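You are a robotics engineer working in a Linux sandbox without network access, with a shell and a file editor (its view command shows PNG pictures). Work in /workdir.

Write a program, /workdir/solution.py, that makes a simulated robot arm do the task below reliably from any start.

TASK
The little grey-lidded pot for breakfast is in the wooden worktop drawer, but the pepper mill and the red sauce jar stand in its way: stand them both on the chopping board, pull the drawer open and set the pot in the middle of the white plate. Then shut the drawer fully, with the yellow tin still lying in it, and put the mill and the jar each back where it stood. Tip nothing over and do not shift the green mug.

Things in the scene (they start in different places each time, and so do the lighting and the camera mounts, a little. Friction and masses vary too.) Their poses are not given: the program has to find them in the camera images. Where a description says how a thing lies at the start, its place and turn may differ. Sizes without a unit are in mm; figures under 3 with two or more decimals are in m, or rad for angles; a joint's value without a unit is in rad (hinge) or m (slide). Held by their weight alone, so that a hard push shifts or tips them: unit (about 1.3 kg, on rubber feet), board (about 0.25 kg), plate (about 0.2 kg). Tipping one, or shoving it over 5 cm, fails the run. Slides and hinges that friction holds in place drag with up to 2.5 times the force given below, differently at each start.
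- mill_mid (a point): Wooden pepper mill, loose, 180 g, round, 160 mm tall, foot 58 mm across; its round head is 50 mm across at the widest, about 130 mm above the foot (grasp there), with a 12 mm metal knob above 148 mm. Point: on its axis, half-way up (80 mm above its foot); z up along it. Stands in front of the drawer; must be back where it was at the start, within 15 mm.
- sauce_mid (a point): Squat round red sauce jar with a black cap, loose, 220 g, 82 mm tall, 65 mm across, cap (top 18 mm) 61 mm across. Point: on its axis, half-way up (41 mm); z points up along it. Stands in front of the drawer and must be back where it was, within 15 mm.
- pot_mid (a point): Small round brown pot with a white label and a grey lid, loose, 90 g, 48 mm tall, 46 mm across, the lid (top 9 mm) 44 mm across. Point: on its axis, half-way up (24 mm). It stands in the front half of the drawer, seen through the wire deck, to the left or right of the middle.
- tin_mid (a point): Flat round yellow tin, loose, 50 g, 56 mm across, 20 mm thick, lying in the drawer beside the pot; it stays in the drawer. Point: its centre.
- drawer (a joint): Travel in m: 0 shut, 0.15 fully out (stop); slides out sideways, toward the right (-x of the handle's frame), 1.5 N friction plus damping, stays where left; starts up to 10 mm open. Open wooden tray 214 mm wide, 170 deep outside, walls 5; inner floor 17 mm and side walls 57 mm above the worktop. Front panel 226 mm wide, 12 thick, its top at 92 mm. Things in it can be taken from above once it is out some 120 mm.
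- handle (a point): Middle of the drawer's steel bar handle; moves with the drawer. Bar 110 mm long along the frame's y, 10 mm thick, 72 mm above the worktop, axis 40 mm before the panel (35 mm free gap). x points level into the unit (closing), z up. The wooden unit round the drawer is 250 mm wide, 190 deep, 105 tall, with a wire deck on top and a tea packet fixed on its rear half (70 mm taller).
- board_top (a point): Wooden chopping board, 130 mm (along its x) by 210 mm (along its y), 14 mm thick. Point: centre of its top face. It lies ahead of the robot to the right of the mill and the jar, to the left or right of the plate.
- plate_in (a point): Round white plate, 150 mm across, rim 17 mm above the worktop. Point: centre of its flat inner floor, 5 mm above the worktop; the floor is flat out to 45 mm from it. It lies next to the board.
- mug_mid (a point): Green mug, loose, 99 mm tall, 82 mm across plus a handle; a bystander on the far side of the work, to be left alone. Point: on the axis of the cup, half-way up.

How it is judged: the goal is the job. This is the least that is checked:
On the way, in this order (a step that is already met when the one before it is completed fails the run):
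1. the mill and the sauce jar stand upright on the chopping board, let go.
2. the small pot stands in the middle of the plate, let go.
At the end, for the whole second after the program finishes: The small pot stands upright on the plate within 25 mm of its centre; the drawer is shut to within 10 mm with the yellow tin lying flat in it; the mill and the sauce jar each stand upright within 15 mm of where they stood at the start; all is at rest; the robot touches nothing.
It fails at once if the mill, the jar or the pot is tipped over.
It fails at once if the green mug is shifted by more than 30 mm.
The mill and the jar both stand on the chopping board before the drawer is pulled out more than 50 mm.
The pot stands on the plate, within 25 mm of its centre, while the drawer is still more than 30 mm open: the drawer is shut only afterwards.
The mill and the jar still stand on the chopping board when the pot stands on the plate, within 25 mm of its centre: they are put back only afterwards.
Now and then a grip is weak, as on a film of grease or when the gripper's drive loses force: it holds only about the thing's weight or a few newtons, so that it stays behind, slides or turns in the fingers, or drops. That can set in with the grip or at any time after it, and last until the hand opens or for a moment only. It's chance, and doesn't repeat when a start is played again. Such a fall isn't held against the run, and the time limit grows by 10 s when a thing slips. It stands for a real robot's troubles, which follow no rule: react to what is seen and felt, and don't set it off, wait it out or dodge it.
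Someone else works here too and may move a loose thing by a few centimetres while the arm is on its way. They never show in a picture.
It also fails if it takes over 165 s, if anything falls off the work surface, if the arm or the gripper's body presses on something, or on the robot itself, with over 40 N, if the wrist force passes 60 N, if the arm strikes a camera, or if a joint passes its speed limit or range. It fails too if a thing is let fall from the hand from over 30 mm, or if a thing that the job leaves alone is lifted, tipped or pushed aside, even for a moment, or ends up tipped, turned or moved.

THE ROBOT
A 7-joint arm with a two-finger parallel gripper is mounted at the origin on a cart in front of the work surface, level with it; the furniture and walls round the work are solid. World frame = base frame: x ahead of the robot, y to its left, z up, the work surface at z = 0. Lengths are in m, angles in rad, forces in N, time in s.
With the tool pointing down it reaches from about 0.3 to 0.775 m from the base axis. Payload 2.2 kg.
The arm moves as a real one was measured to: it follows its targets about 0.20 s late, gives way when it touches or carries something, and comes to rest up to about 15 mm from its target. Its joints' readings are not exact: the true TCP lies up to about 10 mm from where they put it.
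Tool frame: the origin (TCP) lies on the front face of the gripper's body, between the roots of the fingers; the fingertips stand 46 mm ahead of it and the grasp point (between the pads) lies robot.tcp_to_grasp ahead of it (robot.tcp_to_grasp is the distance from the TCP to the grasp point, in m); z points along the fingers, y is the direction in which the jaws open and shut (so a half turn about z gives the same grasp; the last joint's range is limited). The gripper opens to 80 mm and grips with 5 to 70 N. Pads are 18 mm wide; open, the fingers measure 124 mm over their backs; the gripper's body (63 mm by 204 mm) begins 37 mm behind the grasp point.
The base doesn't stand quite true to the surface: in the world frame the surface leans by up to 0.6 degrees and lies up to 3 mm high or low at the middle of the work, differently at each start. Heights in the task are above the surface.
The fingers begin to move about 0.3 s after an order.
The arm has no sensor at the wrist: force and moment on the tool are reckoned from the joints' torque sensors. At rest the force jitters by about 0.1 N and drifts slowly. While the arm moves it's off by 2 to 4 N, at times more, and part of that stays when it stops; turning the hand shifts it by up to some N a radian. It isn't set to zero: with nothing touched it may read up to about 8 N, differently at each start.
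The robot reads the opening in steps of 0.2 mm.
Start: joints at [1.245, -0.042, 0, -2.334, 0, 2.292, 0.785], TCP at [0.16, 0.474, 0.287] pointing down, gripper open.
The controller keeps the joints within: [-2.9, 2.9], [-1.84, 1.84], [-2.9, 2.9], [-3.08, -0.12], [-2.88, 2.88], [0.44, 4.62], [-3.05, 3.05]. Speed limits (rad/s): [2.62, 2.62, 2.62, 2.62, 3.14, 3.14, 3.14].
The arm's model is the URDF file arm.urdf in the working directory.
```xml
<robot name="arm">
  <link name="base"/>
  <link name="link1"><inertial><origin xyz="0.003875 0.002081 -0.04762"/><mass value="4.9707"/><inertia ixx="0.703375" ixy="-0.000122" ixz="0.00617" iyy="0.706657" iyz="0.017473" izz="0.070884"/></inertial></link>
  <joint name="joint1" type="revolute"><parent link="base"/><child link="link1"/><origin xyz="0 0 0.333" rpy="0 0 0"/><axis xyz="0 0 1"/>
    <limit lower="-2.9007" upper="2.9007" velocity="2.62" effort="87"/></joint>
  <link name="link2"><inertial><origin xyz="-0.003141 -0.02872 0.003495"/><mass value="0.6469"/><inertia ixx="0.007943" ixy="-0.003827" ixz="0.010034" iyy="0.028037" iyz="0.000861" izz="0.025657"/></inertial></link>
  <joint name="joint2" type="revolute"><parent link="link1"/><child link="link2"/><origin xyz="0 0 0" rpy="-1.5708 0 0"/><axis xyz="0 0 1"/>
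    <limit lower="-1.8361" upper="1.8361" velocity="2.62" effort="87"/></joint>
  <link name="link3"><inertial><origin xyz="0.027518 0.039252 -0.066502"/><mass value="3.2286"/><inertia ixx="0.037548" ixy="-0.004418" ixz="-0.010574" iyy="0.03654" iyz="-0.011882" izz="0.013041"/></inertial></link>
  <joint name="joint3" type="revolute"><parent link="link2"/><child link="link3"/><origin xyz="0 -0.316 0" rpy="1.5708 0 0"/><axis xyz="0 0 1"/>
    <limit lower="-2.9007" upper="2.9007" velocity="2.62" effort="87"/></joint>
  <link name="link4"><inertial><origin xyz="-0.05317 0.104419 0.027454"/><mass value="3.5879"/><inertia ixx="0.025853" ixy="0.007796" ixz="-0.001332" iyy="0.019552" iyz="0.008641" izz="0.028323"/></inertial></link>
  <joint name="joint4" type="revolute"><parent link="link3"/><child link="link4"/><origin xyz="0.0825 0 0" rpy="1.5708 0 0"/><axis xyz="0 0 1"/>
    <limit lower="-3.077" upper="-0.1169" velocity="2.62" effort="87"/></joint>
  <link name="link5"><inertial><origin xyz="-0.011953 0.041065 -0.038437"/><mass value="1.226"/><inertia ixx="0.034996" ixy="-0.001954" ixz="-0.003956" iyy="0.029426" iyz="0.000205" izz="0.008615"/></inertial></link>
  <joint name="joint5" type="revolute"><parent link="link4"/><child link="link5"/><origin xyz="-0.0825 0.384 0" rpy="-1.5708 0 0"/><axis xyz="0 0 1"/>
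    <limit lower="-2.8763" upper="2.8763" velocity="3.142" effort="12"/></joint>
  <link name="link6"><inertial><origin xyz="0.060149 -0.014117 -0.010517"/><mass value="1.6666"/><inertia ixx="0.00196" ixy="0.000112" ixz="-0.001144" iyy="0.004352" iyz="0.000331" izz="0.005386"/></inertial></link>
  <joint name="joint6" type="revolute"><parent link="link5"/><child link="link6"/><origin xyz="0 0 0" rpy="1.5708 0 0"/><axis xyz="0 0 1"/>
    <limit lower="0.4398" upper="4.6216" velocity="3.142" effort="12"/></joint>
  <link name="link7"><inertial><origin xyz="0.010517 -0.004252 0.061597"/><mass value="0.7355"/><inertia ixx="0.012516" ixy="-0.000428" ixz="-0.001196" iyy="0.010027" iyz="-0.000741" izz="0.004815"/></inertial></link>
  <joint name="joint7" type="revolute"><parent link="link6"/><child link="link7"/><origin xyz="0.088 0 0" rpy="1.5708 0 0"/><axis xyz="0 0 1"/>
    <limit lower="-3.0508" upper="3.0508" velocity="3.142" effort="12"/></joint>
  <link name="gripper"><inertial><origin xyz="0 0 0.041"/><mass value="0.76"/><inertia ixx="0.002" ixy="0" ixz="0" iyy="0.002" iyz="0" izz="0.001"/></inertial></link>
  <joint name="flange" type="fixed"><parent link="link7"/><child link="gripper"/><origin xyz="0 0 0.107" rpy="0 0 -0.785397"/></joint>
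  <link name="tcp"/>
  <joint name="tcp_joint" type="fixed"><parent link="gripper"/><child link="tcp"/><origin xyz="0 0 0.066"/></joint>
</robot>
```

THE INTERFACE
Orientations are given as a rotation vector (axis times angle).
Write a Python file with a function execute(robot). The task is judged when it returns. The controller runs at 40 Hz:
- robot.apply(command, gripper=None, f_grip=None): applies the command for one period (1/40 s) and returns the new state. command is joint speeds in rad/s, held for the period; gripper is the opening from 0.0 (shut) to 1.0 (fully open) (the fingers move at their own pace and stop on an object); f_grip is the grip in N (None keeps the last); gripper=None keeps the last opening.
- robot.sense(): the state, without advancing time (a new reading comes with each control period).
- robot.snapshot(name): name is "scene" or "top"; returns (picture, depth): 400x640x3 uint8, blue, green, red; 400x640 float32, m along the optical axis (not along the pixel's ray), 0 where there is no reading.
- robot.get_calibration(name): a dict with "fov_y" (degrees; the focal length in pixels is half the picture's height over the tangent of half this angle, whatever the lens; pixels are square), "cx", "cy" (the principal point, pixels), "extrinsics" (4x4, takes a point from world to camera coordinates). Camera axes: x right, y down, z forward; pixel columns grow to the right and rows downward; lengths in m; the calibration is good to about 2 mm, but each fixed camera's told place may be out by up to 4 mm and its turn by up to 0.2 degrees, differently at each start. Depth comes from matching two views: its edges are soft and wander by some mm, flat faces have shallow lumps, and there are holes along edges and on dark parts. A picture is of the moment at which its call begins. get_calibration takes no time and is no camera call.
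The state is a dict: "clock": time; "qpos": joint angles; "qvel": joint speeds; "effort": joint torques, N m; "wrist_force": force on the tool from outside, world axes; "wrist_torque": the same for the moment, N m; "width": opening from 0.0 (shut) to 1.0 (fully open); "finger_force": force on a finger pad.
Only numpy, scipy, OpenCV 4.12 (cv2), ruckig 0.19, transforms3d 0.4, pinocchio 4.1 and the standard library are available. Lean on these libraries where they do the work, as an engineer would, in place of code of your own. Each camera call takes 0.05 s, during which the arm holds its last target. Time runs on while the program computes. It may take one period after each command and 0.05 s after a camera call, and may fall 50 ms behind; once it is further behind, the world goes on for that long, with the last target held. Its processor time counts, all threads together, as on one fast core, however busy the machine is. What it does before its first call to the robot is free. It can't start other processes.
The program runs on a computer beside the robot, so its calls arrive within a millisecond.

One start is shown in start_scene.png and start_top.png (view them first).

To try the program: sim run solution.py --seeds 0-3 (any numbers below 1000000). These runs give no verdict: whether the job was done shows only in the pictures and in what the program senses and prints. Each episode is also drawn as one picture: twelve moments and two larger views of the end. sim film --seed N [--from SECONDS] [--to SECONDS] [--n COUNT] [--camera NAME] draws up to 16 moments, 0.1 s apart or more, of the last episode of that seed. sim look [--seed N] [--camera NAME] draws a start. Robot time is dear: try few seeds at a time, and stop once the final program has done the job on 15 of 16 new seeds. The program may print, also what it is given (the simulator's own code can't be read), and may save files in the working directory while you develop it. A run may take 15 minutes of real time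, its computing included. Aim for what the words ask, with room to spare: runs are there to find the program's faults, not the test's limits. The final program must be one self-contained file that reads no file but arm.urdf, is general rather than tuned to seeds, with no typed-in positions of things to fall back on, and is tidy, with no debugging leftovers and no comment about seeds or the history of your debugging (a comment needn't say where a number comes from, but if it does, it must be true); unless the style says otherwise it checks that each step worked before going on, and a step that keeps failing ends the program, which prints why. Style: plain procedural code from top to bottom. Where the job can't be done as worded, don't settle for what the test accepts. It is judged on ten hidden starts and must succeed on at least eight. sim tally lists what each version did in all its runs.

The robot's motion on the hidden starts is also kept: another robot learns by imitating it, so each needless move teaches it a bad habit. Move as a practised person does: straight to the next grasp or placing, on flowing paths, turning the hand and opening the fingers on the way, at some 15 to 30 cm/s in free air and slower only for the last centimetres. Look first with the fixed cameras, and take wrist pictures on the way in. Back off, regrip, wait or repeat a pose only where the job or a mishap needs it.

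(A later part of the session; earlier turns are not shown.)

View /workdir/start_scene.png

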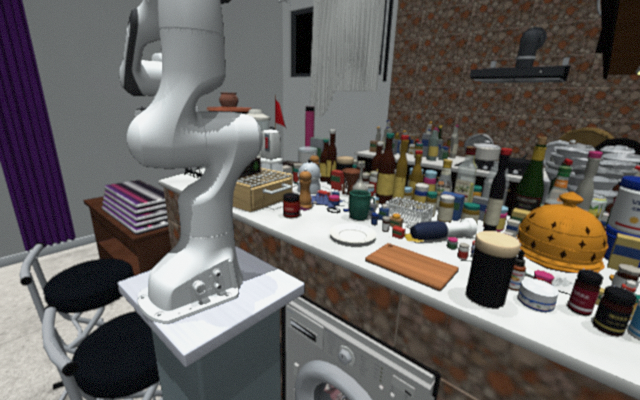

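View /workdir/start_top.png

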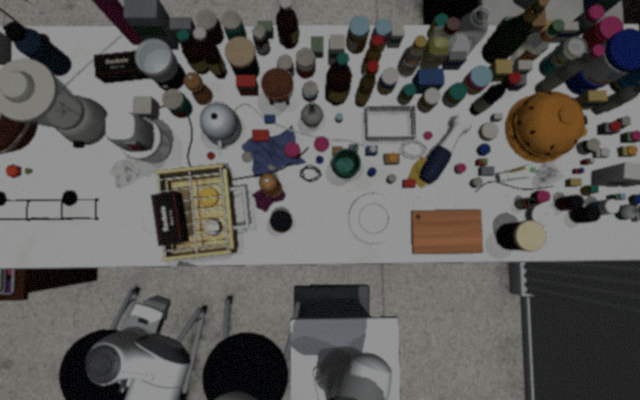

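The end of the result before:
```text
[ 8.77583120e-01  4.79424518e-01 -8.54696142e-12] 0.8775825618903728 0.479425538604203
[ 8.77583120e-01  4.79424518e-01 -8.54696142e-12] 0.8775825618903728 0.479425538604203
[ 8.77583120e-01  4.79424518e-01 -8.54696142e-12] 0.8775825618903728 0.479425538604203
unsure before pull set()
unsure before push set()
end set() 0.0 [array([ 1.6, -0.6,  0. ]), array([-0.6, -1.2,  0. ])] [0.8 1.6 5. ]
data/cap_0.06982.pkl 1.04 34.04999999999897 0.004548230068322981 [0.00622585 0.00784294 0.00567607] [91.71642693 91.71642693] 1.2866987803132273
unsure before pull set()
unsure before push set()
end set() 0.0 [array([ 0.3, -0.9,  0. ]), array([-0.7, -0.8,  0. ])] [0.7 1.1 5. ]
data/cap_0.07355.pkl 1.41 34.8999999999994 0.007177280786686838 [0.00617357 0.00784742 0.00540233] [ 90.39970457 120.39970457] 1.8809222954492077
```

```bash
cd /workdir; time sim run dev.py --seeds 1-4; python3 rep.py 0.09161 0.10440 0.09749 0.09580 | sed 's/array//g'
```

```text
seed 1: ran (49.72 s, 0.39 s of it while the program computed)
  peaks (forces smoothed over 0.04 s; joint_speed as a share of its limit): {'wrist_N': 8.18, 'joint_speed': 0.25}
  printed:
    key 0.09161
    unsure before pull set()
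    unsure before push set()
    end set() -1.0 [array([-3.3, -4.2,  0. ]), array([-1.2, -4. ,  0. ])] [-2.8  6.6  5. ]
    touch True 1.3
seed 2: ran (45.02 s, 0.42 s of it while the program computed)
  peaks (forces smoothed over 0.04 s; joint_speed as a share of its limit): {'wrist_N': 6.61, 'joint_speed': 0.28}; upsets: ['board was moved 19 mm at 4.3 s']
  printed:
    key 0.10440
    unsure before pull set()
    the pot slipped out of the hand
    unsure before push set()
    end set() -1.0 [array([-1.8, -0.3,  0. ]), array([-1.1, -2.2,  0. ])] [1.5 6.1 5. ]
    touch True 2.4
seed 3: ran (40.22 s, 0.52 s of it while the program computed)
  peaks (forces smoothed over 0.04 s; joint_speed as a share of its limit): {'wrist_N': 7.55, 'joint_speed': 0.28}; upsets: ['board was moved 25 mm at 2.2 s']
  printed:
    key 0.09749
    unsure before pull set()
    unsure before push set()
    end set() 0.0 [array([-0.8, -2.4,  0. ]), array([-0.9, -2.8,  0. ])] [-3.2 12.7  5. ]
    touch True 1.6
seed 4: ran (45.69 s, 0.42 s of it while the program computed)
  peaks (forces smoothed over 0.04 s; joint_speed as a share of its limit): {'wrist_N': 7.17, 'joint_speed': 0.27}
  printed:
    key 0.09580
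    unsure before pull set()
    unsure before push set()
    end set() -0.2 [array([ 0.4, -2.2,  0. ]), array([-2.1, -3.6,  0. ])] [1.  7.7 5. ]
    touch True 4.0
seed 1 drawn, picture: /workdir/pics/film_20_1.png
seed 2 drawn, picture: /workdir/pics/film_20_2.png
seed 3 drawn, picture: /workdir/pics/film_20_3.png
seed 4 drawn, picture: /workdir/pics/film_20_4.png
4 run
== 0.09161 errors [-0.8 -2.  -0.  -6.1 -0.1  2.1 -0.  -2.8  2.6  1.9  1.2  2.2 -0.8] first tick 0.35
  0.33-2.80 travel [] True [533.7 236.7 146.6] 80.0
  0.33-3.48 pick ['mill'] True [533.9 236.9 131.8] 47.3
  3.48-6.90 travel [] True [ 437.5 -269.3  150.1] 47.0
  3.48-7.47 set_down ['mill'] True [ 438.2 -269.7  145.3] 49.1
  7.47-10.38 travel [] True [424.4 233.1  87.7] 80.0
  7.47-10.93 pick ['jar'] True [423.4 234.3  70.4] 60.2
  10.93-13.75 travel [] True [ 433.4 -173.9   88.2] 60.2
  10.93-14.25 set_down ['jar'] True [ 433.6 -173.9   84.5] 62.5
  14.25-17.35 travel [] True [467.2 353.1  84.9] 24.0
  17.35-18.80 pull_drawer [] None [484.4 221.6  71.7] 24.0
  18.80-20.35 travel [] True [519.1 310.9  72. ] 68.3
  18.80-20.95 pick ['pot'] True [519.  311.1  56.1] 45.0
  20.95-23.75 travel [] True [465.6 -20.5  48.9] 45.0
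  20.95-24.35 set_down ['pot'] True [466.1 -20.4  42.7] 47.1
  24.35-26.27 travel [] True [482.  231.7  85.4] 24.0
  26.27-27.98 push_drawer [] None [464.8 363.2  73.8] 24.0
  27.98-31.18 travel [] True [ 431.6 -169.5  100.2] 80.0
  27.98-31.73 pick ['jar'] True [ 431.1 -169.2   84.9] 60.2
  31.73-34.60 travel [] True [422.8 234.   76. ] 60.2
  31.73-35.15 set_down ['jar'] True [423.7 234.4  71.4] 62.5
  35.15-38.08 travel [] True [ 440.  -261.2  162.3] 80.0
  35.15-38.75 pick ['mill'] True [ 440.1 -261.2  146.1] 47.3
  38.75-42.20 travel [] True [532.4 238.7 137.2] 47.0
  38.75-42.75 set_down ['mill'] True [532.8 238.6 132.3] 49.1
  42.75-44.35 travel [] True [532.3 388.1 208.1] 80.0
  42.75-44.35 stand_aside [] None [532.3 388.1 208.1] 80.0
  44.42-47.62 travel [] True [ 436.5 -228.3   28.9] 24.0
  grip mill first contact offset 2.5
  grip jar first contact offset 3.3
  grip pot first contact offset 2.6
  grip jar first contact offset 2.1
  grip mill first contact offset 1.3
  look 1.55 +0.075 cpu 0.387 out 2.0  1 
  look 1.95 +0.075 cpu 0.204 out 2.0  2 
  look 2.23 +0.075 cpu 0.318 out 2.0  3 
  look 9.28 +0.075 cpu 0.182 out 2.5  7 {'mill': ([ -91.2, -497.5,   14. ])}
  look 9.95 +0.075 cpu 0.281 out 2.5  9 {'mug': ([ 2., -2.,  0.])}
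  look 12.50 +0.075 cpu 0.197 out 2.5  10 {'mug': ([-2.,  2.,  0.])}
  look 16.05 +0.075 cpu 0.190 out 2.5  13 {'jar': ([   8.8, -402.4,   14. ])}
  look 18.38 +0.075 cpu 0.157 out 94.1  16 {'pot': ([ 11.1, -90.9,   0. ])}
  look 18.73 +0.075 cpu 0.163 out 125.6  17 {'pot': ([  3.8, -31.3,   0. ])}
  look 22.88 +0.075 cpu 0.168 out 124.7  21 {'mug': ([2., 2., 0.])}
  look 25.00 +0.075 cpu 0.175 out 124.2  22 {'pot': ([ -54. , -333.6,  -12. ]), 'mug': ([-2., -2.,  0.])}
  look 25.45 +0.075 cpu 0.195 out 124.7  23 {'pot': ([-2.,  6.,  0.])}
  look 25.73 +0.075 cpu 0.201 out 124.7  24 {'pot': ([ 2., -2.,  0.])}
  look 30.40 +0.075 cpu 0.191 out -1.0  26 {'jar': ([-1.2, -2.4,  0. ])}
  look 30.70 +0.075 cpu 0.199 out -0.5  27 {'pot': ([-2.,  2.,  0.])}
  look 33.50 +0.075 cpu 0.163 out -0.5  30 {'pot': ([-2.,  2.,  0.])}
  look 36.80 +0.075 cpu 0.193 out -0.5  31 {'jar': ([ -9.6, 398.4, -14. ])}
  look 37.50 +0.075 cpu 0.185 out -1.0  33 {'pot': ([ 4., -2.,  0.])}
  look 40.40 +0.075 cpu 0.201 out -0.5  34 {'mug': ([6., 0., 0.])}
  look 40.83 +0.075 cpu 0.147 out -1.0  35 {'pot': ([-4.,  2.,  0.])}
  look 43.48 +0.075 cpu 0.189 out -1.0 {'mill'} 37 {'mill': ([ 92.3, 498.1, -14. ]), 'mug': ([-6.,  0.,  0.])}
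  look 43.80 +0.075 cpu 0.223 out -1.0  38 {'mill': ([-4. , -5.6,  0. ])}
  look 44.35 +0.075 cpu 0.202 out -1.0  39 {'pot': ([-4.,  0.,  0.])}
== 0.10440 errors [-1.  -3.2 -0.7 -5.8  0.1  2.6 -0.   0.1  0.2  4.8  0.6  0.3 -0.5] first tick 0.4167
  0.39-2.82 travel [] True [502.3 202.  148.3] 80.0
  0.39-3.49 pick ['mill'] True [502.5 202.  131.7] 47.6
  3.49-5.19 travel [] True [438.1 -24.8 150.9] 47.4
  3.49-5.74 set_down ['mill'] True [439.  -24.9 145.4] 49.6
  5.74-7.54 travel [] True [395.8 203.6  87.6] 80.0
  5.74-8.09 pick ['jar'] True [394.6 204.7  70.4] 60.2
  8.09-9.47 travel [] True [432.1  70.6  89.6] 60.2
  8.09-10.02 set_down ['jar'] True [432.3  70.6  84.4] 62.5
  10.02-11.87 travel [] True [445.7 307.7  85.1] 24.0
  11.87-13.29 pull_drawer [] None [443.5 176.   71.8] 24.0
  13.29-14.79 travel [] True [491.7 291.4  74.4] 68.9
  13.29-15.39 pick ['pot'] True [491.8 291.9  56. ] 45.0
  15.39-16.04 travel [] False [491.  291.1 108.6] 6.8
  15.39-16.47 set_down ['pot'] False [480.  216.8 175. ] 8.8
  16.47-18.47 travel [] True [491.  441.2 225.7] 80.0
  16.47-18.47 stand_aside [] None [491.  441.2 225.7] 80.0
  18.54-19.89 travel [] True [489.3 294.2  72.1] 70.4
  18.54-20.49 pick ['pot'] True [489.4 294.2  56. ] 45.2
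  20.49-24.24 travel [] True [ 387.7 -352.2   48. ] 45.0
  20.49-24.82 set_down ['pot'] True [ 388.1 -352.4   42.6] 47.3
  24.82-27.87 travel [] True [443.4 186.5  84.4] 24.0
  27.87-29.54 push_drawer [] None [446.2 319.8  73.5] 24.0
  29.54-31.57 travel [] True [431.1  74.4 100.8] 80.0
  29.54-32.12 pick ['jar'] True [429.9  74.   84.6] 60.2
  32.12-33.52 travel [] True [393.9 204.3  75.4] 60.2
  32.12-34.04 set_down ['jar'] True [394.5 204.5  71.2] 62.5
  34.04-35.84 travel [] True [437.9 -21.3 161.1] 80.0
  34.04-36.52 pick ['mill'] True [438.  -21.4 146. ] 47.6
  36.52-38.19 travel [] True [500.1 203.6 136.6] 47.4
  36.52-38.67 set_down ['mill'] True [500.4 203.6 133.2] 49.6
  38.67-40.27 travel [] True [499.8 354.  207.7] 80.0
  38.67-40.27 stand_aside [] None [499.8 354.  207.7] 80.0
  40.34-42.97 travel [] True [451.8   6.2  30.5] 24.0
  grip mill first contact offset 0.1
  grip jar first contact offset 0.8
  grip pot first contact offset 0.4
  grip pot first contact offset 1.2
  grip jar first contact offset 2.1
  grip mill first contact offset 1.1
  look 1.59 +0.075 cpu 0.390 out 4.5  1 
  look 1.99 +0.075 cpu 0.166 out 4.5  2 {'pot': ([3.6, 3.2, 0. ])}
  look 2.27 +0.075 cpu 0.286 out 4.5  3 {'pot': ([-3.2, -1.6,  0. ])}
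  look 4.64 +0.075 cpu 0.305 out 5.0  5 {'mug': ([ 6., -2.,  0.])}
  look 6.84 +0.075 cpu 0.299 out 4.0  6 {'mill': ([ -62.6, -222.7,   14. ]), 'mug': ([-6.,  2.,  0.])}
  look 11.02 +0.075 cpu 0.202 out 4.5  9 {'jar': ([  35.6, -131. ,   14. ])}
  look 12.87 +0.075 cpu 0.226 out 92.5  11 {'pot': ([  1. , -86.8,   0. ])}
  look 13.22 +0.075 cpu 0.149 out 126.1  12 {'pot': ([ -0.3, -31.6,   0. ])}
  look 16.49 +0.075 cpu 0.202 out 126.7 {'pot'} 14 {'jar': ([-0.8,  2.4,  0. ]), 'plate': ([-3., -1.,  0.])}
  look 17.62 +0.075 cpu 0.210 out 126.2 {'pot'} 15 {'jar': ([ 0.8, -2.4,  0. ]), 'plate': ([2., 2., 0.])}
  look 17.92 +0.075 cpu 0.161 out 124.7  16 {'pot': ([-1.2,  2.7,  0. ])}
  look 22.94 +0.075 cpu 0.156 out 125.2  19 {'plate': ([ 1., -3.,  0.])}
  look 26.64 +0.075 cpu 0.187 out 125.2  22 {'pot': ([-100.4, -638.8,  -12. ])}
  look 31.09 +0.075 cpu 0.184 out -1.0  26 {'pot': ([2., 2., 0.])}
  look 32.89 +0.075 cpu 0.214 out -1.0  27 {'pot': ([-2., -2.,  0.])}
  look 34.99 +0.075 cpu 0.234 out -1.0  28 {'jar': ([-37.5, 128.4, -14. ])}
  look 37.64 +0.075 cpu 0.199 out -1.0  31 {'pot': ([-4.,  0.,  0.])}
  look 39.37 +0.075 cpu 0.204 out -1.0 {'mill'} 32 {'mill': ([ 62.8, 223.6, -14. ]), 'board': ([16., -8.,  0.])}
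  look 39.72 +0.075 cpu 0.215 out -1.0  33 {'pot': ([4., 0., 0.])}
  look 40.27 +0.075 cpu 0.198 out -1.0  34 {'pot': ([-2.,  4.,  0.])}
  look 41.19 +0.075 cpu 0.189 out -1.0  35 {'pot': ([ 0., -4.,  0.])}
== 0.09749 errors [-0.5 -1.7  0.2 -3.8 -0.3  1.8 -0.  -1.6 -1.9  3.6 -1.9  1.4  0.1] first tick 0.425
  0.40-2.55 travel [] True [415.7 207.1 147.7] 80.0
  0.40-3.23 pick ['mill'] True [415.8 207.5 131.4] 47.4
  3.23-5.03 travel [] True [456.9 -37.7 149. ] 47.3
  3.23-5.53 set_down ['mill'] True [457.4 -37.5 145.4] 49.4
  5.53-7.45 travel [] True [522.9 202.9  87.7] 80.0
  5.53-8.00 pick ['jar'] True [523.2 203.5  70.6] 60.2
  8.00-9.55 travel [] True [458.6  58.9  89.4] 60.2
  8.00-10.12 set_down ['jar'] True [458.8  59.   83.9] 62.5
  10.12-12.22 travel [] True [462.8 327.9  84.9] 24.0
  12.22-13.68 pull_drawer [] None [471.8 193.4  71.7] 24.0
  13.68-15.22 travel [] True [416.2 278.   71.8] 65.4
  13.68-15.78 pick ['pot'] True [415.6 278.9  56.1] 45.2
  15.78-19.25 travel [] True [ 410.  -250.6   47.8] 45.0
  15.78-19.82 set_down ['pot'] True [ 410.6 -250.6   43. ] 47.1
  19.82-22.55 travel [] True [470.2 203.7  84.6] 24.0
  22.55-24.20 push_drawer [] None [461.1 336.5  73.8] 24.0
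  24.20-26.35 travel [] True [455.3  63.  100.8] 80.0
  24.20-26.90 pick ['jar'] True [454.4  63.3  84.7] 60.2
  26.90-28.43 travel [] True [523.7 203.6  75.1] 60.2
  26.90-28.93 set_down ['jar'] True [523.5 203.8  71.3] 62.5
  28.93-30.85 travel [] True [456.6 -34.4 162.7] 80.0
  28.93-31.52 pick ['mill'] True [457.  -34.5 146.1] 47.4
  31.52-33.33 travel [] True [414.  208.5 135.4] 47.3
  31.52-33.77 set_down ['mill'] True [414.5 208.3 133. ] 49.4
  33.77-35.38 travel [] True [414.5 358.1 207.6] 80.0
  33.77-35.38 stand_aside [] None [414.5 358.1 207.6] 80.0
  35.45-38.02 travel [] True [445.9  25.   30.4] 24.0
  grip mill first contact offset 2.4
  grip jar first contact offset 5.7
  grip pot first contact offset 0.1
  grip jar first contact offset 3.3
  grip mill first contact offset 1.1
  look 1.32 +0.075 cpu 0.161 out 1.0  1 
  look 1.73 +0.075 cpu 0.193 out 0.5  2 
  look 2.00 +0.075 cpu 0.176 out 0.5  3 
  look 4.47 +0.075 cpu 0.200 out 0.0  5 {'mug': ([ 6., -2.,  0.])}
  look 6.72 +0.075 cpu 0.162 out 0.5  6 {'mill': ([  43.4, -242.4,   14. ]), 'mug': ([-6.,  2.,  0.])}
  look 10.90 +0.075 cpu 0.188 out 0.5  10 {'jar': ([ -65.6, -143.9,   14. ])}
  look 11.32 +0.075 cpu 0.204 out 0.5  11 {'jar': ([-3.2,  5.2,  0. ])}
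  look 13.25 +0.075 cpu 0.189 out 91.8  13 {'pot': ([  5.7, -91.1,   0. ])}
  look 13.60 +0.075 cpu 0.200 out 125.4  14 {'pot': ([  2.1, -33.6,   0. ])}
  look 21.32 +0.075 cpu 0.188 out 125.8  19 {'pot': ([  -4.3, -518.6,  -12. ])}
  look 25.57 +0.075 cpu 0.194 out -1.0  23 {'pot': ([4., 4., 0.])}
  look 25.85 +0.075 cpu 0.162 out 0.0  24 {'pot': ([-4.,  0.,  0.])}
  look 30.00 +0.075 cpu 0.214 out -0.5  27 {'jar': ([ 65.9, 135.4, -14. ]), 'pot': ([ 2., -2.,  0.])}
  look 30.30 +0.075 cpu 0.206 out -0.5  28 {'pot': ([-4.,  0.,  0.])}
  look 34.48 +0.075 cpu 0.198 out 0.0 {'mill'} 31 {'mill': ([-43.4, 242.7, -14. ]), 'pot': ([2., 2., 0.]), 'board': ([-12.,  22.,   0.])}
  look 34.83 +0.075 cpu 0.171 out 0.0  32 {'mill': ([-1.6, -2. ,  0. ]), 'pot': ([-6.,  0.,  0.])}
  look 36.25 +0.075 cpu 0.204 out 0.0  34 {'pot': ([ 4., -2.,  0.])}
  look 36.65 +0.075 cpu 0.188 out -0.5  35 {'pot': ([-4.,  0.,  0.])}
== 0.09580 errors [-1.6  3.  -1.4 -1.4  0.3 -0.6 -0.  -6.   1.6 -5.  -0.3  2.1 -1.2] first tick 0.4083
  0.38-2.58 travel [] True [395.6 179.5 147.2] 80.0
  0.38-3.26 pick ['mill'] True [396.1 179.8 132. ] 47.9
  3.26-5.28 travel [] True [ 446.6 -124.9  150.4] 47.7
  3.26-5.86 set_down ['mill'] True [ 447.4 -125.   144.8] 49.9
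  5.86-8.08 travel [] True [499.4 183.6  87.3] 80.0
  5.86-8.63 pick ['jar'] True [499.  183.5  70.8] 60.2
  8.63-12.28 travel [] True [449.1 -29.1  89.5] 60.2
  8.63-12.83 set_down ['jar'] True [449.6 -29.1  84.6] 62.3
  12.83-15.06 travel [] True [453.7 294.3  85.1] 24.0
  15.06-16.48 pull_drawer [] None [450.8 164.7  72.1] 24.0
  16.48-17.88 travel [] True [498.7 254.8  72.8] 69.5
  16.48-18.48 pick ['pot'] True [498.6 255.3  56.3] 45.2
  18.48-22.13 travel [] True [ 381.4 -279.6   48.4] 45.2
  18.48-22.68 set_down ['pot'] True [ 381.8 -279.8   43.7] 47.3
  22.68-25.51 travel [] True [451.1 174.6  84.4] 24.0
  25.51-27.11 push_drawer [] None [454.1 305.7  73.4] 24.0
  27.11-31.31 travel [] True [448.9 -26.5 101.2] 80.0
  27.11-31.86 pick ['jar'] True [447.6 -26.3  85.5] 60.2
  31.86-33.66 travel [] True [500.8 183.2  74.8] 60.2
  31.86-34.13 set_down ['jar'] True [500.9 183.1  71.6] 62.3
  34.13-36.28 travel [] True [ 447.3 -123.1  161.9] 80.0
  34.13-36.96 pick ['mill'] True [ 447.8 -123.1  146.2] 47.9
  36.96-38.96 travel [] True [394.9 180.4 136.4] 47.7
  36.96-39.43 set_down ['mill'] True [395.3 180.6 133.3] 49.9
  39.43-41.03 travel [] True [394.6 330.8 207.6] 80.0
  39.43-41.03 stand_aside [] None [394.6 330.8 207.6] 80.0
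  41.11-43.76 travel [] True [447.6 -85.3  29.7] 24.0
  grip mill first contact offset 0.9
  grip jar first contact offset 2.1
  grip pot first contact offset 0.0
  grip jar first contact offset 2.1
  grip mill first contact offset 0.9
  look 1.33 +0.075 cpu 0.311 out 6.5  1 
  look 1.76 +0.075 cpu 0.266 out 6.0  2 {'plate': ([0., 3., 0.])}
  look 2.03 +0.075 cpu 0.155 out 6.0  3 {'plate': ([ 0., -3.,  0.])}
  look 4.03 +0.075 cpu 0.279 out 6.0  4 {'plate': ([1., 4., 0.])}
  look 6.88 +0.075 cpu 0.350 out 6.5  7 {'mill': ([  52.4, -305.6,   14. ])}
  look 7.28 +0.075 cpu 0.203 out 6.0  8 {'mill': ([1.6, 2.8, 0. ]), 'plate': ([0., 3., 0.])}
  look 7.58 +0.075 cpu 0.350 out 6.0  9 {'plate': ([ 0., -3.,  0.])}
  look 9.71 +0.075 cpu 0.179 out 6.0  11 {'mug': ([12., -2.,  0.])}
  look 13.81 +0.075 cpu 0.236 out 6.5  12 {'jar': ([ -50.9, -210.9,   14. ]), 'mug': ([-10.,   0.,   0.])}
  look 14.21 +0.075 cpu 0.156 out 6.5  13 {'jar': ([0.8, 2.4, 0. ]), 'mug': ([-2.,  2.,  0.])}
  look 16.06 +0.075 cpu 0.174 out 93.2  15 {'pot': ([ -1.9, -86.7,   0. ])}
  look 16.41 +0.075 cpu 0.198 out 126.0  16 {'pot': ([  0.5, -29.9,   0. ])}
  look 24.28 +0.075 cpu 0.192 out 125.8  21 {'pot': ([-115.6, -530.7,  -12. ])}
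  look 24.96 +0.075 cpu 0.221 out 125.3  23 {'plate': ([0., 3., 0.])}
  look 28.28 +0.075 cpu 0.195 out 2.3  24 {'pot': ([-2.,  2.,  0.]), 'plate': ([ 0., -3.,  0.])}
  look 28.96 +0.075 cpu 0.180 out -0.2  26 {'pot': ([ 2., -2.,  0.]), 'mug': ([ 6., -2.,  0.])}
  look 32.81 +0.075 cpu 0.172 out -0.7  27 {'mug': ([-2., -2.,  0.])}
  look 33.08 +0.075 cpu 0.157 out -0.2  28 {'mug': ([-4.,  4.,  0.])}
  look 35.03 +0.075 cpu 0.216 out -0.2  29 {'jar': ([ 51.3, 209.3, -14. ])}
  look 35.43 +0.075 cpu 0.187 out -0.2  30 {'jar': ([-2., -4.,  0.])}
  look 35.71 +0.075 cpu 0.217 out -0.2  31 {'pot': ([-2., -2.,  0.]), 'plate': ([-1., -4.,  0.])}
  look 40.16 +0.075 cpu 0.199 out -0.2 {'mill'} 35 {'mill': ([-53.2, 302.6, -14. ])}
  look 40.48 +0.075 cpu 0.206 out -0.2  36 {'mill': ([-0.4, -2.8,  0. ])}
  look 42.93 +0.075 cpu 0.205 out -0.2  40 {'plate': ([0., 3., 0.])}

real	7m56.857s
user	0m0.085s
sys	0m0.030s
```

```bash
cd /workdir; cat > lib.py <<'E'
import pickle,glob,numpy as np,solution as S,types,cv2
np.set_printoptions(suppress=True,linewidth=220,precision=1)
def load(key):
    L=pickle.load(open('data/run_%s.pkl'%key,'rb'));sh=[]
    for k in range((L['nshots']+24)//25): sh+=pickle.load(open('data/shots_%s_%d.pkl'%(key,k),'rb'))
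    cam=S.camera_model(L['cal']['top'],L['level']);w=types.SimpleNamespace(level=L['level'],top=cam,robot=types.SimpleNamespace(tcp_to_grasp=.0374))
    L['shots']=[x for x in sh if x[0]=='top'];L['all']=sh
    return L,w,lambda i:S.make_view(cam,L['shots'][i][2],(L['shots'][i][3]*1e-4).astype('f4'))
def at(L,t): return min(L['ticks'],key=lambda x:abs(x[0]['clock']-t))
E
cat > a1.py <<'E'
from lib import *
for k,t in(('0.10440',4.3),('0.09749',2.2)):
    L,w,V=load(k);b=L['looks'][0][3]['board']
    for dt in(-.1,-.05,0,.05): p=at(L,t+dt)[2];print(k,p*1e3,b*1e3,S.distance(p,b),np.linalg.norm(p-b-[0,0,.014]),np.linalg.norm(p+[0,0,.037]-b-[0,0,.014]))
L,w,V=load('0.10440')
for x in L['ticks']:
    t=x[0]['clock']
    if 15.3<t<16.2: print('%.2f'%t,x[2]*1e3,x[0]['wrist_force'],'%.1f %.2f'%(x[0]['width']*80,x[0]['finger_force']))
t=[]
for k in('0.09161','0.10440','0.09749','0.09580'):
    L,w,V=load(k);v=V(-1);l=L['looks'][-1][3];im=L['shots'][-1][2]
    P=l['plate']+[0,0,.053]+S.grid(.09,.0004)[::-1,::-1];o=np.dstack([S.sample(v,im[...,c],P) for c in range(3)]).astype('u1')
    h=cv2.applyColorMap(np.clip(np.nan_to_num(S.sample(v,v.height,P))*3000,0,255).astype('u1'),cv2.COLORMAP_TURBO)
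    wm=cv2.applyColorMap(np.clip((S.sample(v,v.warmth,P)+.1)*1000,0,255).astype('u1'),cv2.COLORMAP_TURBO)
    for a in(o,h,wm):cv2.circle(a,(225,225),55,(0,0,255))
    t.append(np.vstack([o,h,wm]))
cv2.imwrite('pics/pot.png',np.hstack(t))
E
python3 a1.py
```

View /workdir/pics/pot.png

View /workdir/pics/film_20_3.png

```text
0.10440 [480.8 144.2 177.8] [436.  16.   0.] 0.13578265180646815 0.2127450933999595 0.24238217233506437
0.10440 [478.2 131.9 181.5] [436.  16.   0.] 0.1234007559403604 0.20804974094508635 0.23884900862784655
0.10440 [475.7 119.7 183.8] [436.  16.   0.] 0.11105065242908568 0.2029038396710692 0.23474540665743085
0.10440 [472.9 107.5 184.9] [436.  16.   0.] 0.09867082115532007 0.19737348712578665 0.23016261034786176
0.09749 [383.2 239.4 225.2] [458.   4.   0.] 0.24701522010881727 0.32497971793501806 0.3501540235602819
0.09749 [390.7 231.1 216.1] [458.   4.   0.] 0.23691874608472097 0.31141173970938285 0.336603781029847
0.09749 [396.9 224.1 207.2] [458.   4.   0.] 0.2284309122886104 0.2991985718319311 0.32432707059164534
0.09749 [402.6 218.4 198.5] [458.   4.   0.] 0.22148560633320896 0.28829066170299716 0.3132676012233903
15.32 [491.8 291.9  56. ] [-0.4  0.5 -1.9] 50.8 0.00
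15.34 [491.8 291.9  56. ] [-0.1  0.5 -1.5] 48.4 0.00
15.37 [491.8 291.9  56. ] [-0.2  0.4 -1.7] 45.8 0.21
15.39 [491.8 291.9  56. ] [-0.5  0.4 -1.2] 45.0 30.00
15.42 [491.8 291.9  56. ] [-0.3  0.5 -1.3] 45.0 29.99
15.44 [491.8 291.9  56. ] [-0.2  0.6 -1.3] 45.0 29.99
15.47 [491.8 291.9  56. ] [-0.2  0.5 -1.2] 45.0 29.99
15.49 [491.8 291.9  56. ] [-0.3  0.5 -1.2] 45.0 29.99
15.52 [491.8 291.9  56. ] [-0.3  0.5 -1.2] 45.0 29.99
15.54 [491.8 291.9  56. ] [-0.3  0.5 -1.4] 45.0 29.99
15.57 [491.8 291.9  56. ] [-0.   0.6 -1.5] 45.2 22.46
15.59 [491.9 292.   56.2] [-0.3  0.4 -2.4] 45.5 9.44
15.62 [492.  292.1  56.5] [-0.1  0.6 -2.7] 45.5 5.26
15.64 [492.2 292.1  57. ] [-0.4  0.6 -2.9] 45.5 4.30
15.67 [492.2 292.2  57.8] [-0.2  0.7 -3.4] 45.5 4.01
15.69 [492.3 292.3  58.9] [-0.4  0.3 -3.8] 45.5 3.91
15.72 [492.4 292.3  60.4] [-0.4 -0.1 -4.3] 45.5 3.88
15.74 [492.6 292.4  62.2] [-0.5  0.1 -4.5] 45.5 3.87
15.77 [492.7 292.5  64.6] [-0.3  0.9 -4.3] 45.3 3.86
15.79 [492.8 292.6  67.3] [-1.   0.6 -4.4] 45.0 3.81
15.82 [493.  292.7  70.4] [-0.6  1.1 -4.6] 43.2 3.80
15.84 [493.1 292.8  73.9] [-0.9  1.1 -4.2] 43.0 3.85
15.87 [493.2 292.8  77.7] [ 0.4  1.4 -3.3] 41.2 0.17
15.89 [493.3 292.9  81.7] [ 0.2  1.1 -3.1] 36.2 0.00
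15.92 [493.3 292.9  86. ] [-0.3  1.7 -2.9] 31.3 0.00
15.94 [493.2 292.9  90.4] [ 0.2  1.1 -2.9] 26.3 0.00
15.97 [492.9 292.7  94.9] [ 0.6  0.4 -2.3] 21.3 0.00
15.99 [492.4 292.4  99.4] [ 0.3  0.5 -1.7] 16.4 0.00
16.02 [491.8 291.9 104. ] [ 0.2  0.3 -1.6] 11.4 0.00
16.04 [491.  291.1 108.6] [-0.1  0.9 -1.8] 6.8 0.00
16.07 [490.1 290.  113.1] [-0.1  1.4 -2.4] 4.1 0.00
16.09 [489.1 288.5 117.7] [-0.1  2.  -2.1] 2.4 0.00
16.12 [488.1 286.4 122.2] [-0.2  1.8 -2.6] 1.4 0.00
16.14 [487.  283.9 126.7] [-0.3  1.7 -2.8] 0.8 0.00
16.17 [485.9 280.9 131.1] [ 0.4  1.4 -2.7] 0.5 0.00
16.19 [484.8 277.3 135.5] [ 1.3  2.1 -2.4] 0.5 0.00
```

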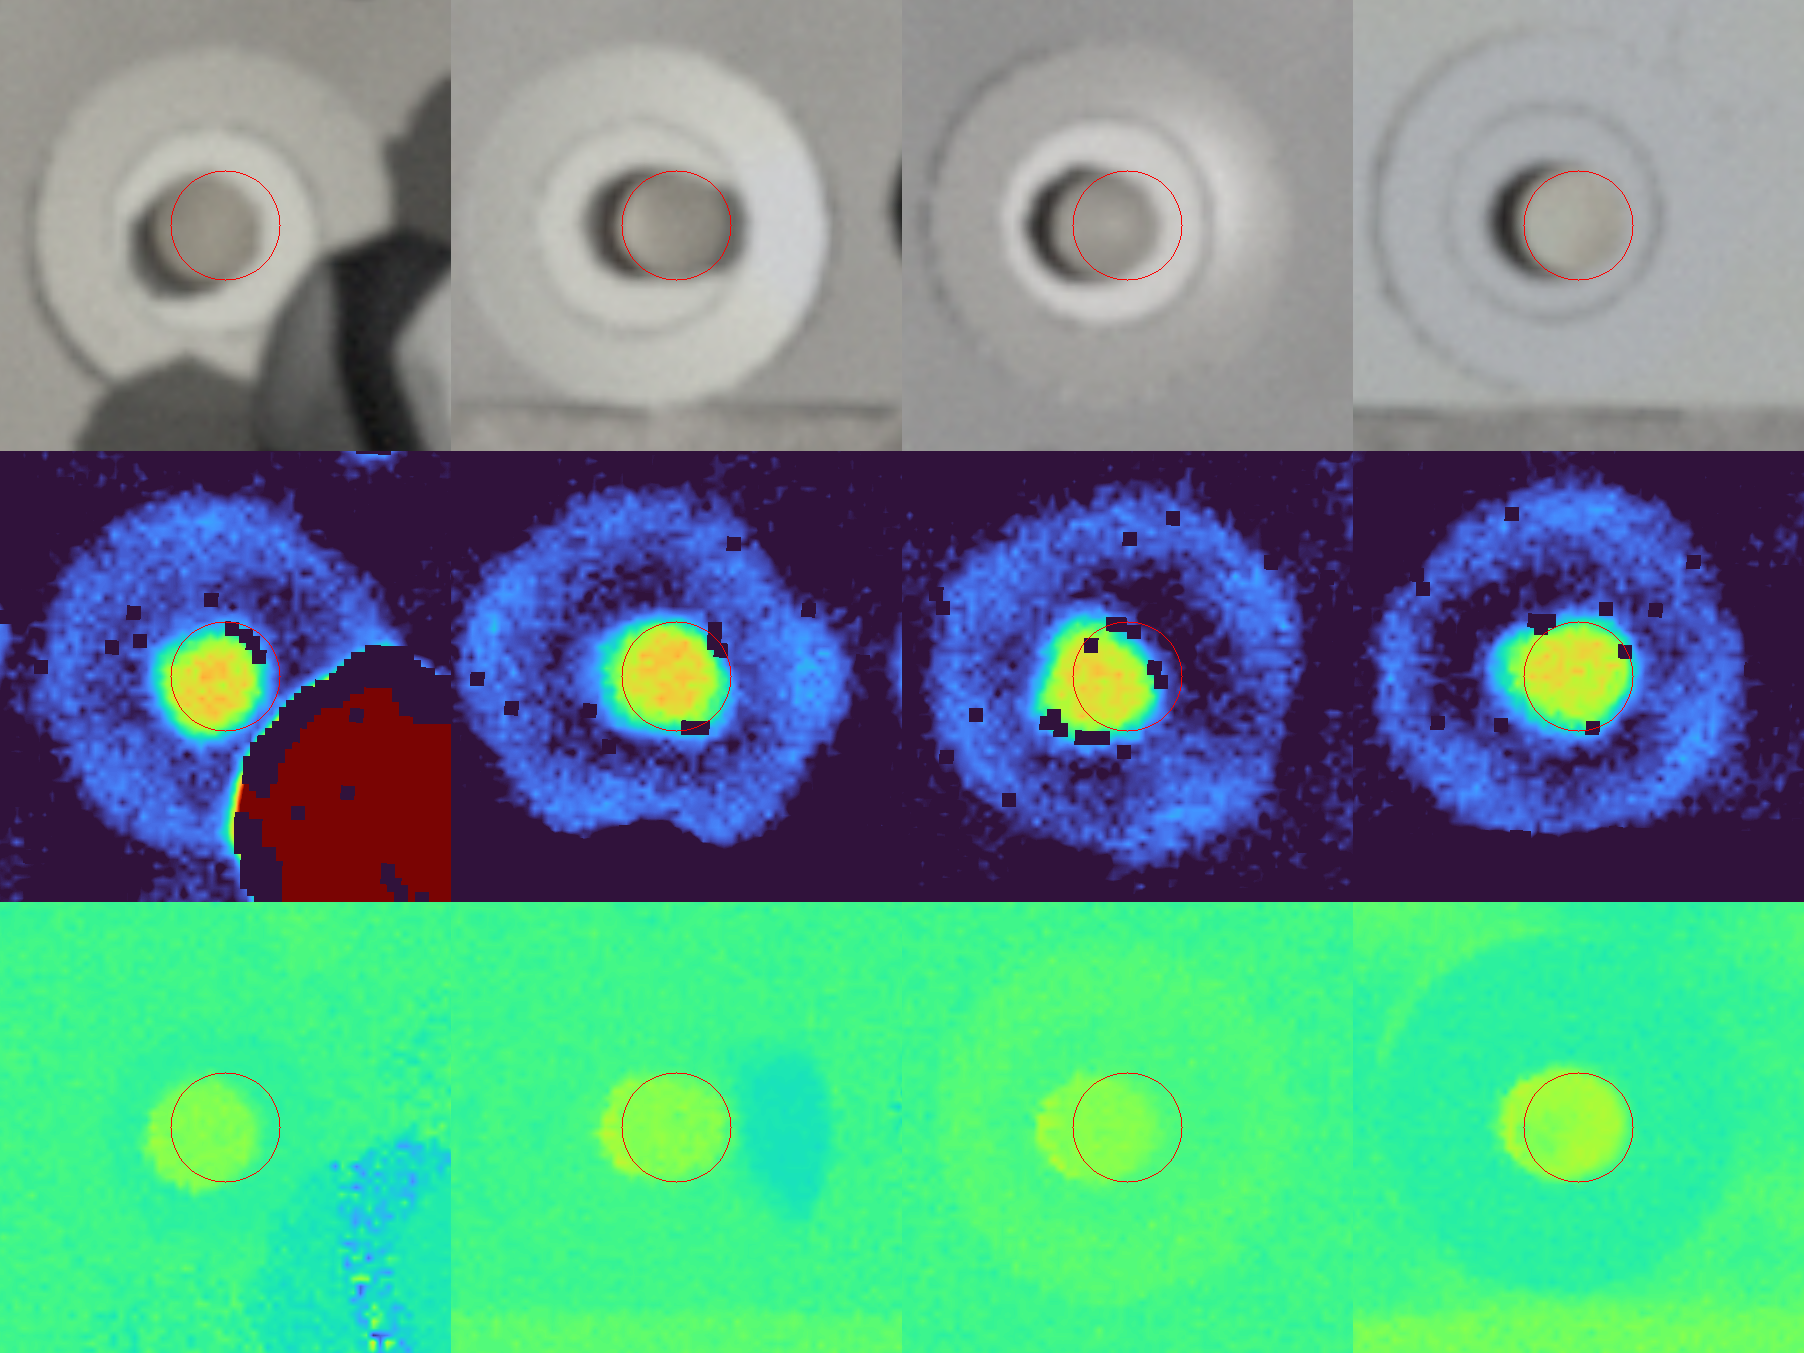

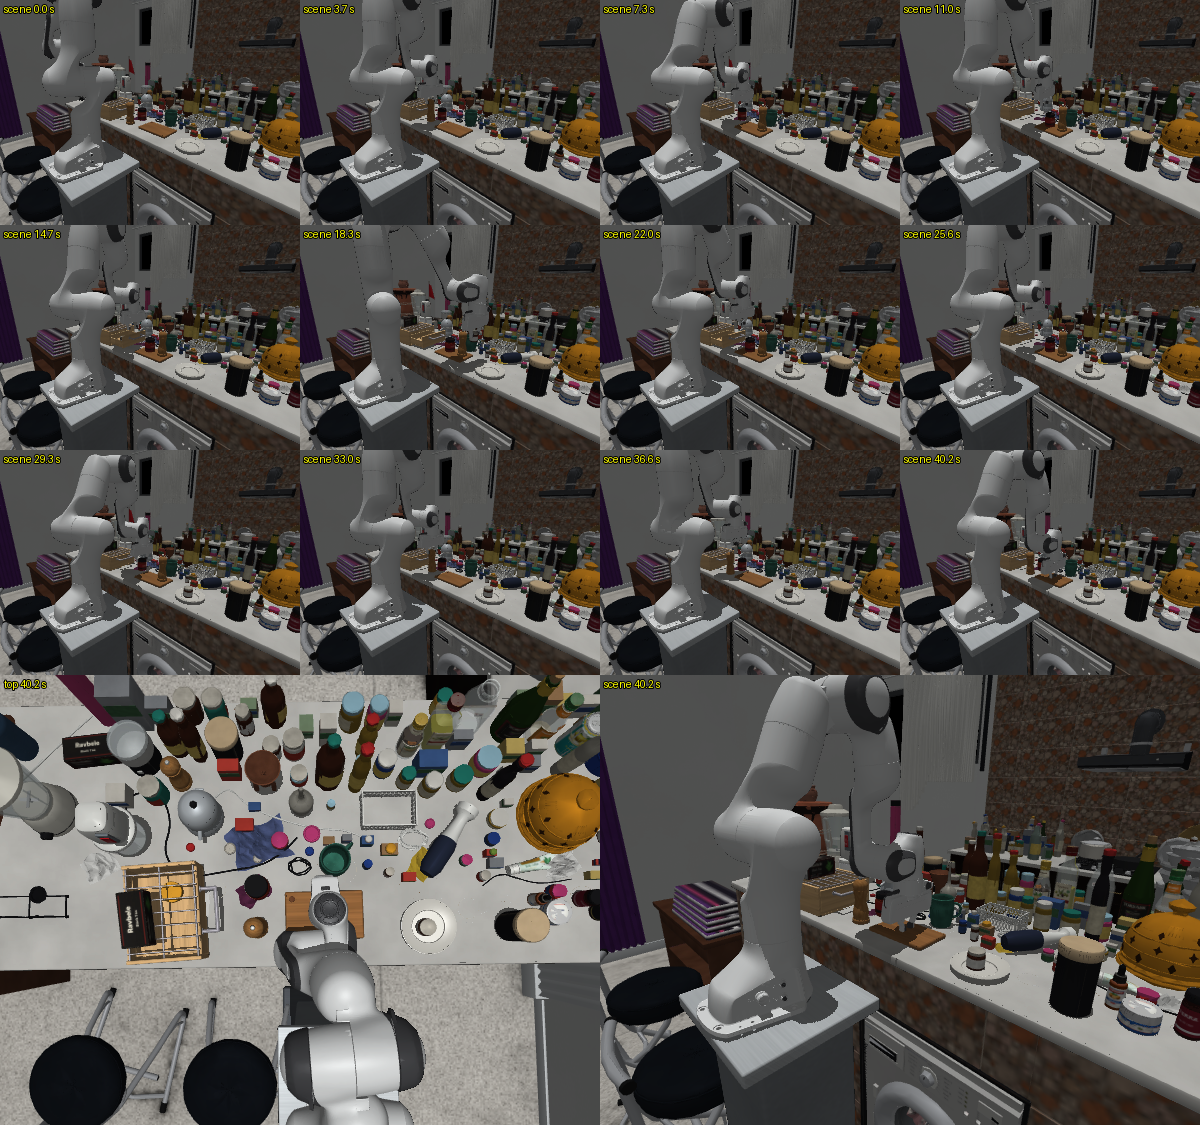

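```bash
cd /workdir; cat > a2.py <<'E'
from lib import *
import sys
def button(v,p,R):
    lines=[((s*.0105,-.003,0),(s*.0105,.003,0),(s,0,0)) for s in(-1,1)]+[((-.009,s*.004,0),(.009,s*.004,0),(0,s,0)) for s in(-1,1)]
    P,N=S.straight_edges(lines);c=p+R@[0,.058,-.132]
    for reach,st in((.012,.001),(.001,.0002)):
        sh,sc=S.fit_edges(v,v.light,.3,c+P@R.T,N@R.T,S.grid(reach,st));c=c+sh
    return c,sc
out={}
for k in sys.argv[1:]:
    L,w,V=load(k);rows=[]
    for i,(n,s,_,_) in enumerate(L['shots']):
        if i==0: continue
        v=V(i);w.state=s;p,R,_=S.kinematics(w,s['qpos']);c=S.find_cap(v,p,R)
        if c is None: continue
        b,sc=button(v,c-[.004,0,.002],R);up=-R[:,2]
        rows.append(dict(q=s['qpos'],t=s['clock'],edge=c+S.CAP_RINGS[0][1]*up,top=c+S.CAP_TOP*up,b=b,sc=sc))
    pl=[];T=L['ticks']
    for a,b in zip(T,T[1:]):
        if a[5]!=b[5]:
            nm=a[5] or b[5];t=b[0]['clock'];ls=[l[3][nm] for l in L['looks'] if (t+1<l[0] if a[5] else l[0]<t) and l[7]!=nm]
            if a[5]:
                nxt=[y[0]['clock'] for y in T if y[5]==nm and y[0]['clock']>t]+[99];ls=[l[3][nm] for l in L['looks'] if t+1.5<l[0]<nxt[0]][-4:]
            else: ls=ls[-3:]
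            x=at(L,t+(.2 if a[5] else 0))
            if ls: pl.append((nm,bool(a[5]),x[0]['qpos'],np.median(ls,0)))
    out[k]=(rows,pl,L['level'],w.top.position)
pickle.dump(out,open('data/ba.pkl','wb'))
E
python3 a2.py 0.09161 0.10440 0.09749 0.09580; cat > a3.py <<'E'
from lib import *
from scipy.optimize import least_squares
D=pickle.load(open('data/ba.pkl','rb'));touch=dict(zip(D,[1.6,2.7,1.9,4.3]))
def prep(k):
    rows,pl,lv,cam=D[k];w=types.SimpleNamespace(level=lv,top=types.SimpleNamespace(position=cam),robot=types.SimpleNamespace(tcp_to_grasp=.0374))
    def H(q,loc):
        p,R,J=S.kinematics(w,q);l=R@loc;return p+l,np.hstack([J[:3]-S.pin.skew(l)@J[3:],np.eye(3),-S.pin.skew(p+l-cam)]),R
    return rows,pl,cam,H
def solve(k,g,useb,sj):
    rows,pl,cam,H=prep(k);A=[];y=[]
    for r in rows:
        loc=S.turn(np.pi/4-r['q'][6])@[g[0],g[1],0]
        obs=[(r['edge'],loc+[0,0,-g[2]],.0007)]+([(r['b'],np.array([g[5],g[3],-g[4]]),.0007)] if useb and r['sc']>.52 else [])
        for o,l,s in obs:
            p,h,R=H(r['q'],l);ray=(o-cam)/(o-cam)[2];P=np.c_[np.eye(2),-ray[:2]]
            A.append(P@h/s);y.append(P@(o-p)/s)
        p,h,R=H(r['q'],loc+[0,0,-.2855]);A.append(h[2:]/.002);y.append((r['top']-p)[2:]/.002)
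    A.append(np.diag(1/np.r_[sj,[.003]*3,[.0015]*3]));y.append(np.zeros(13));A=np.vstack(A);y=np.hstack(y)
    e=np.linalg.lstsq(A,y,rcond=None)[0];res=[]
    for nm,rel,q,seen in pl:
        p,h,R=H(q,np.zeros(3));res.append((nm,rel,((seen-p-h@e)*[1,1,0])@R))
    jaw=np.array([r[2][1] for r in res if r[1] and r[0]!='mill']);per=np.array([b[2][0]-a[2][0] for a,b in zip(res,res[1:]) if b[1] and b[0]!='pot'])
    return A@e-y,e,jaw,per
for sj in([.003]*7,[.003]*4+[.008]*3):
 for useb in(0,1):
    def f(g):
        o=[solve(k,g,useb,sj) for k in D];return np.hstack([np.r_[r[0],r[2]/.0012,r[3]/.0025] for r in o]+[(g-g0)/.03])
    g0=np.array([.005,0,.272,.058,.132,0]);r=least_squares(f,g0,x_scale=.001,loss='soft_l1');g=r.x;print(sj[-1],useb,g*1e3,r.cost)
    for k in D: o=solve(k,g,useb,sj);print('   ',k,o[0].std().round(2),o[1]*1e3,'jaw',o[2]*1e3,'perp',o[3]*1e3)
E
OPENBLAS_NUM_THREADS=1 python3 a3.py
```

```text
0.003 0 [  4.1   0.4 275.   58.  132.    0. ] 92.73009974237038
    0.09161 0.42 [-0.6 -0.1  0.3 -6.8 -0.1  1.7  0.  -2.9  2.   0.8  1.6  1.4 -0.4] jaw [ 0.5 -1.6 -1. ] perp [ 7.1  4.  -3.7 -5.3]
    0.10440 0.94 [-1.1 -1.6  0.5 -7.9  0.1  2.8  0.   0.6 -1.1  3.1  1.9 -0.4 -0.2] jaw [ 0.2  7.2  1.  -0.9] perp [ 2.8  2.8 -1.7 -2.4]
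    0.09749 0.41 [ 0.2 -0.5  0.7 -5.4 -0.5  1.8 -0.  -1.1 -2.1  2.2 -1.5  0.8  0.2] jaw [-0.7 -2.4 -2. ] perp [ 2.4  6.2 -3.8 -3.1]
    0.09580 0.48 [-1.6  4.8 -1.1 -0.9  0.2 -1.3  0.  -6.2  1.5 -6.5  0.1  1.3 -0.7] jaw [-0.9  0.6 -2.2] perp [ 2.1  4.4 -4.3 -4.2]
0.003 1 [  2.4   1.  276.8  59.6 138.3  -0.8] 114.74533591741643
    0.09161 0.41 [ 0.   1.1  1.4 -6.9  2.  -3.  -0.9 -2.   2.2  1.8  1.6  1.2 -0.3] jaw [ 0.1 -1.4 -0.4] perp [ 6.3  2.9 -2.6 -4.5]
    0.10440 0.96 [-0.9  0.2  2.2 -8.   1.3 -2.2  1.7  1.2 -0.5  4.4  1.3 -0.7 -0.2] jaw [ 0.8  7.9  0.3 -0.2] perp [ 2.4  2.2 -1.2 -1.9]
    0.09749 0.46 [ 1.   1.5  1.3 -6.  -0.1 -2.7  1.3 -0.1 -1.4  3.8 -2.1  0.7  0.4] jaw [-0.2 -2.5 -1.2] perp [ 1.5  5.8 -3.6 -2.2]
    0.09580 0.48 [-1.2  6.7 -0.3  0.4  1.1 -3.7 -0.3 -5.2  1.8 -5.8  0.2  1.5 -0.6] jaw [-1.4 -0.3 -2.4] perp [ 1.9  4.3 -4.2 -3.9]
0.008 0 [  3.2   0.2 273.8  58.  132.    0. ] 97.89705798258215
    0.09161 0.4 [-0.2  2.4 -0.3 -3.4  2.4 -0.4  0.1 -3.1  2.   1.1  1.7  1.3 -0.3] jaw [-0.1 -2.2 -1.6] perp [ 7.7  4.6 -4.3 -5.9]
    0.10440 0.91 [-0.5  1.2 -0.1 -4.2  4.6  5.8  0.1  0.6 -0.7  3.   1.8 -0.4 -0. ] jaw [-1.8  5.7 -0.5 -2.7] perp [ 3.7  3.3 -2.3 -3.2]
    0.09749 0.36 [ 0.2  1.7  0.2 -1.7 -0.6  2.3 -0.  -1.2 -2.1  1.9 -1.4  0.7  0.2] jaw [-2.3 -3.5 -3.5] perp [ 3.2  6.9 -4.1 -3.9]
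    0.09580 0.52 [ -1.6   5.7  -1.2   1.1   1.8 -13.3   0.   -6.5   1.4  -5.7   0.2   1.3  -0.7] jaw [ 1.1  2.4 -0.3] perp [ 1.   3.7 -3.6 -3. ]
0.008 1 [ -0.1   0.6 278.6  58.8 138.7  -0.7] 109.05439790315904
    0.09161 0.4 [  0.2   2.2   1.3  -4.6   5.7 -14.7  -2.9  -1.1   2.4   2.4   1.5   1.2  -0.2] jaw [ 0.4 -0.9  0. ] perp [ 4.9  1.7 -1.4 -3.2]
    0.10440 0.95 [ -0.8   1.2   2.3  -5.7   5.7 -13.2   4.8   2.1  -0.5   5.    1.5  -0.8  -0.1] jaw [1.1 8.4 0.3 0. ] perp [ 1.8  1.8 -0.8 -1.4]
    0.09749 0.45 [  1.1   2.6   1.3  -3.8   3.6 -14.2   2.4   0.8  -1.5   4.5  -1.8   0.7   0.5] jaw [ 0.3 -2.2 -0.6] perp [ 0.6  5.4 -3.4 -1.4]
    0.09580 0.49 [ -1.    7.6  -0.4   2.7   4.8 -16.   -0.1  -4.3   2.1  -5.2   0.1   1.3  -0.6] jaw [-0.9  0.  -1.9] perp [ 0.8  3.8 -3.7 -2.8]
```

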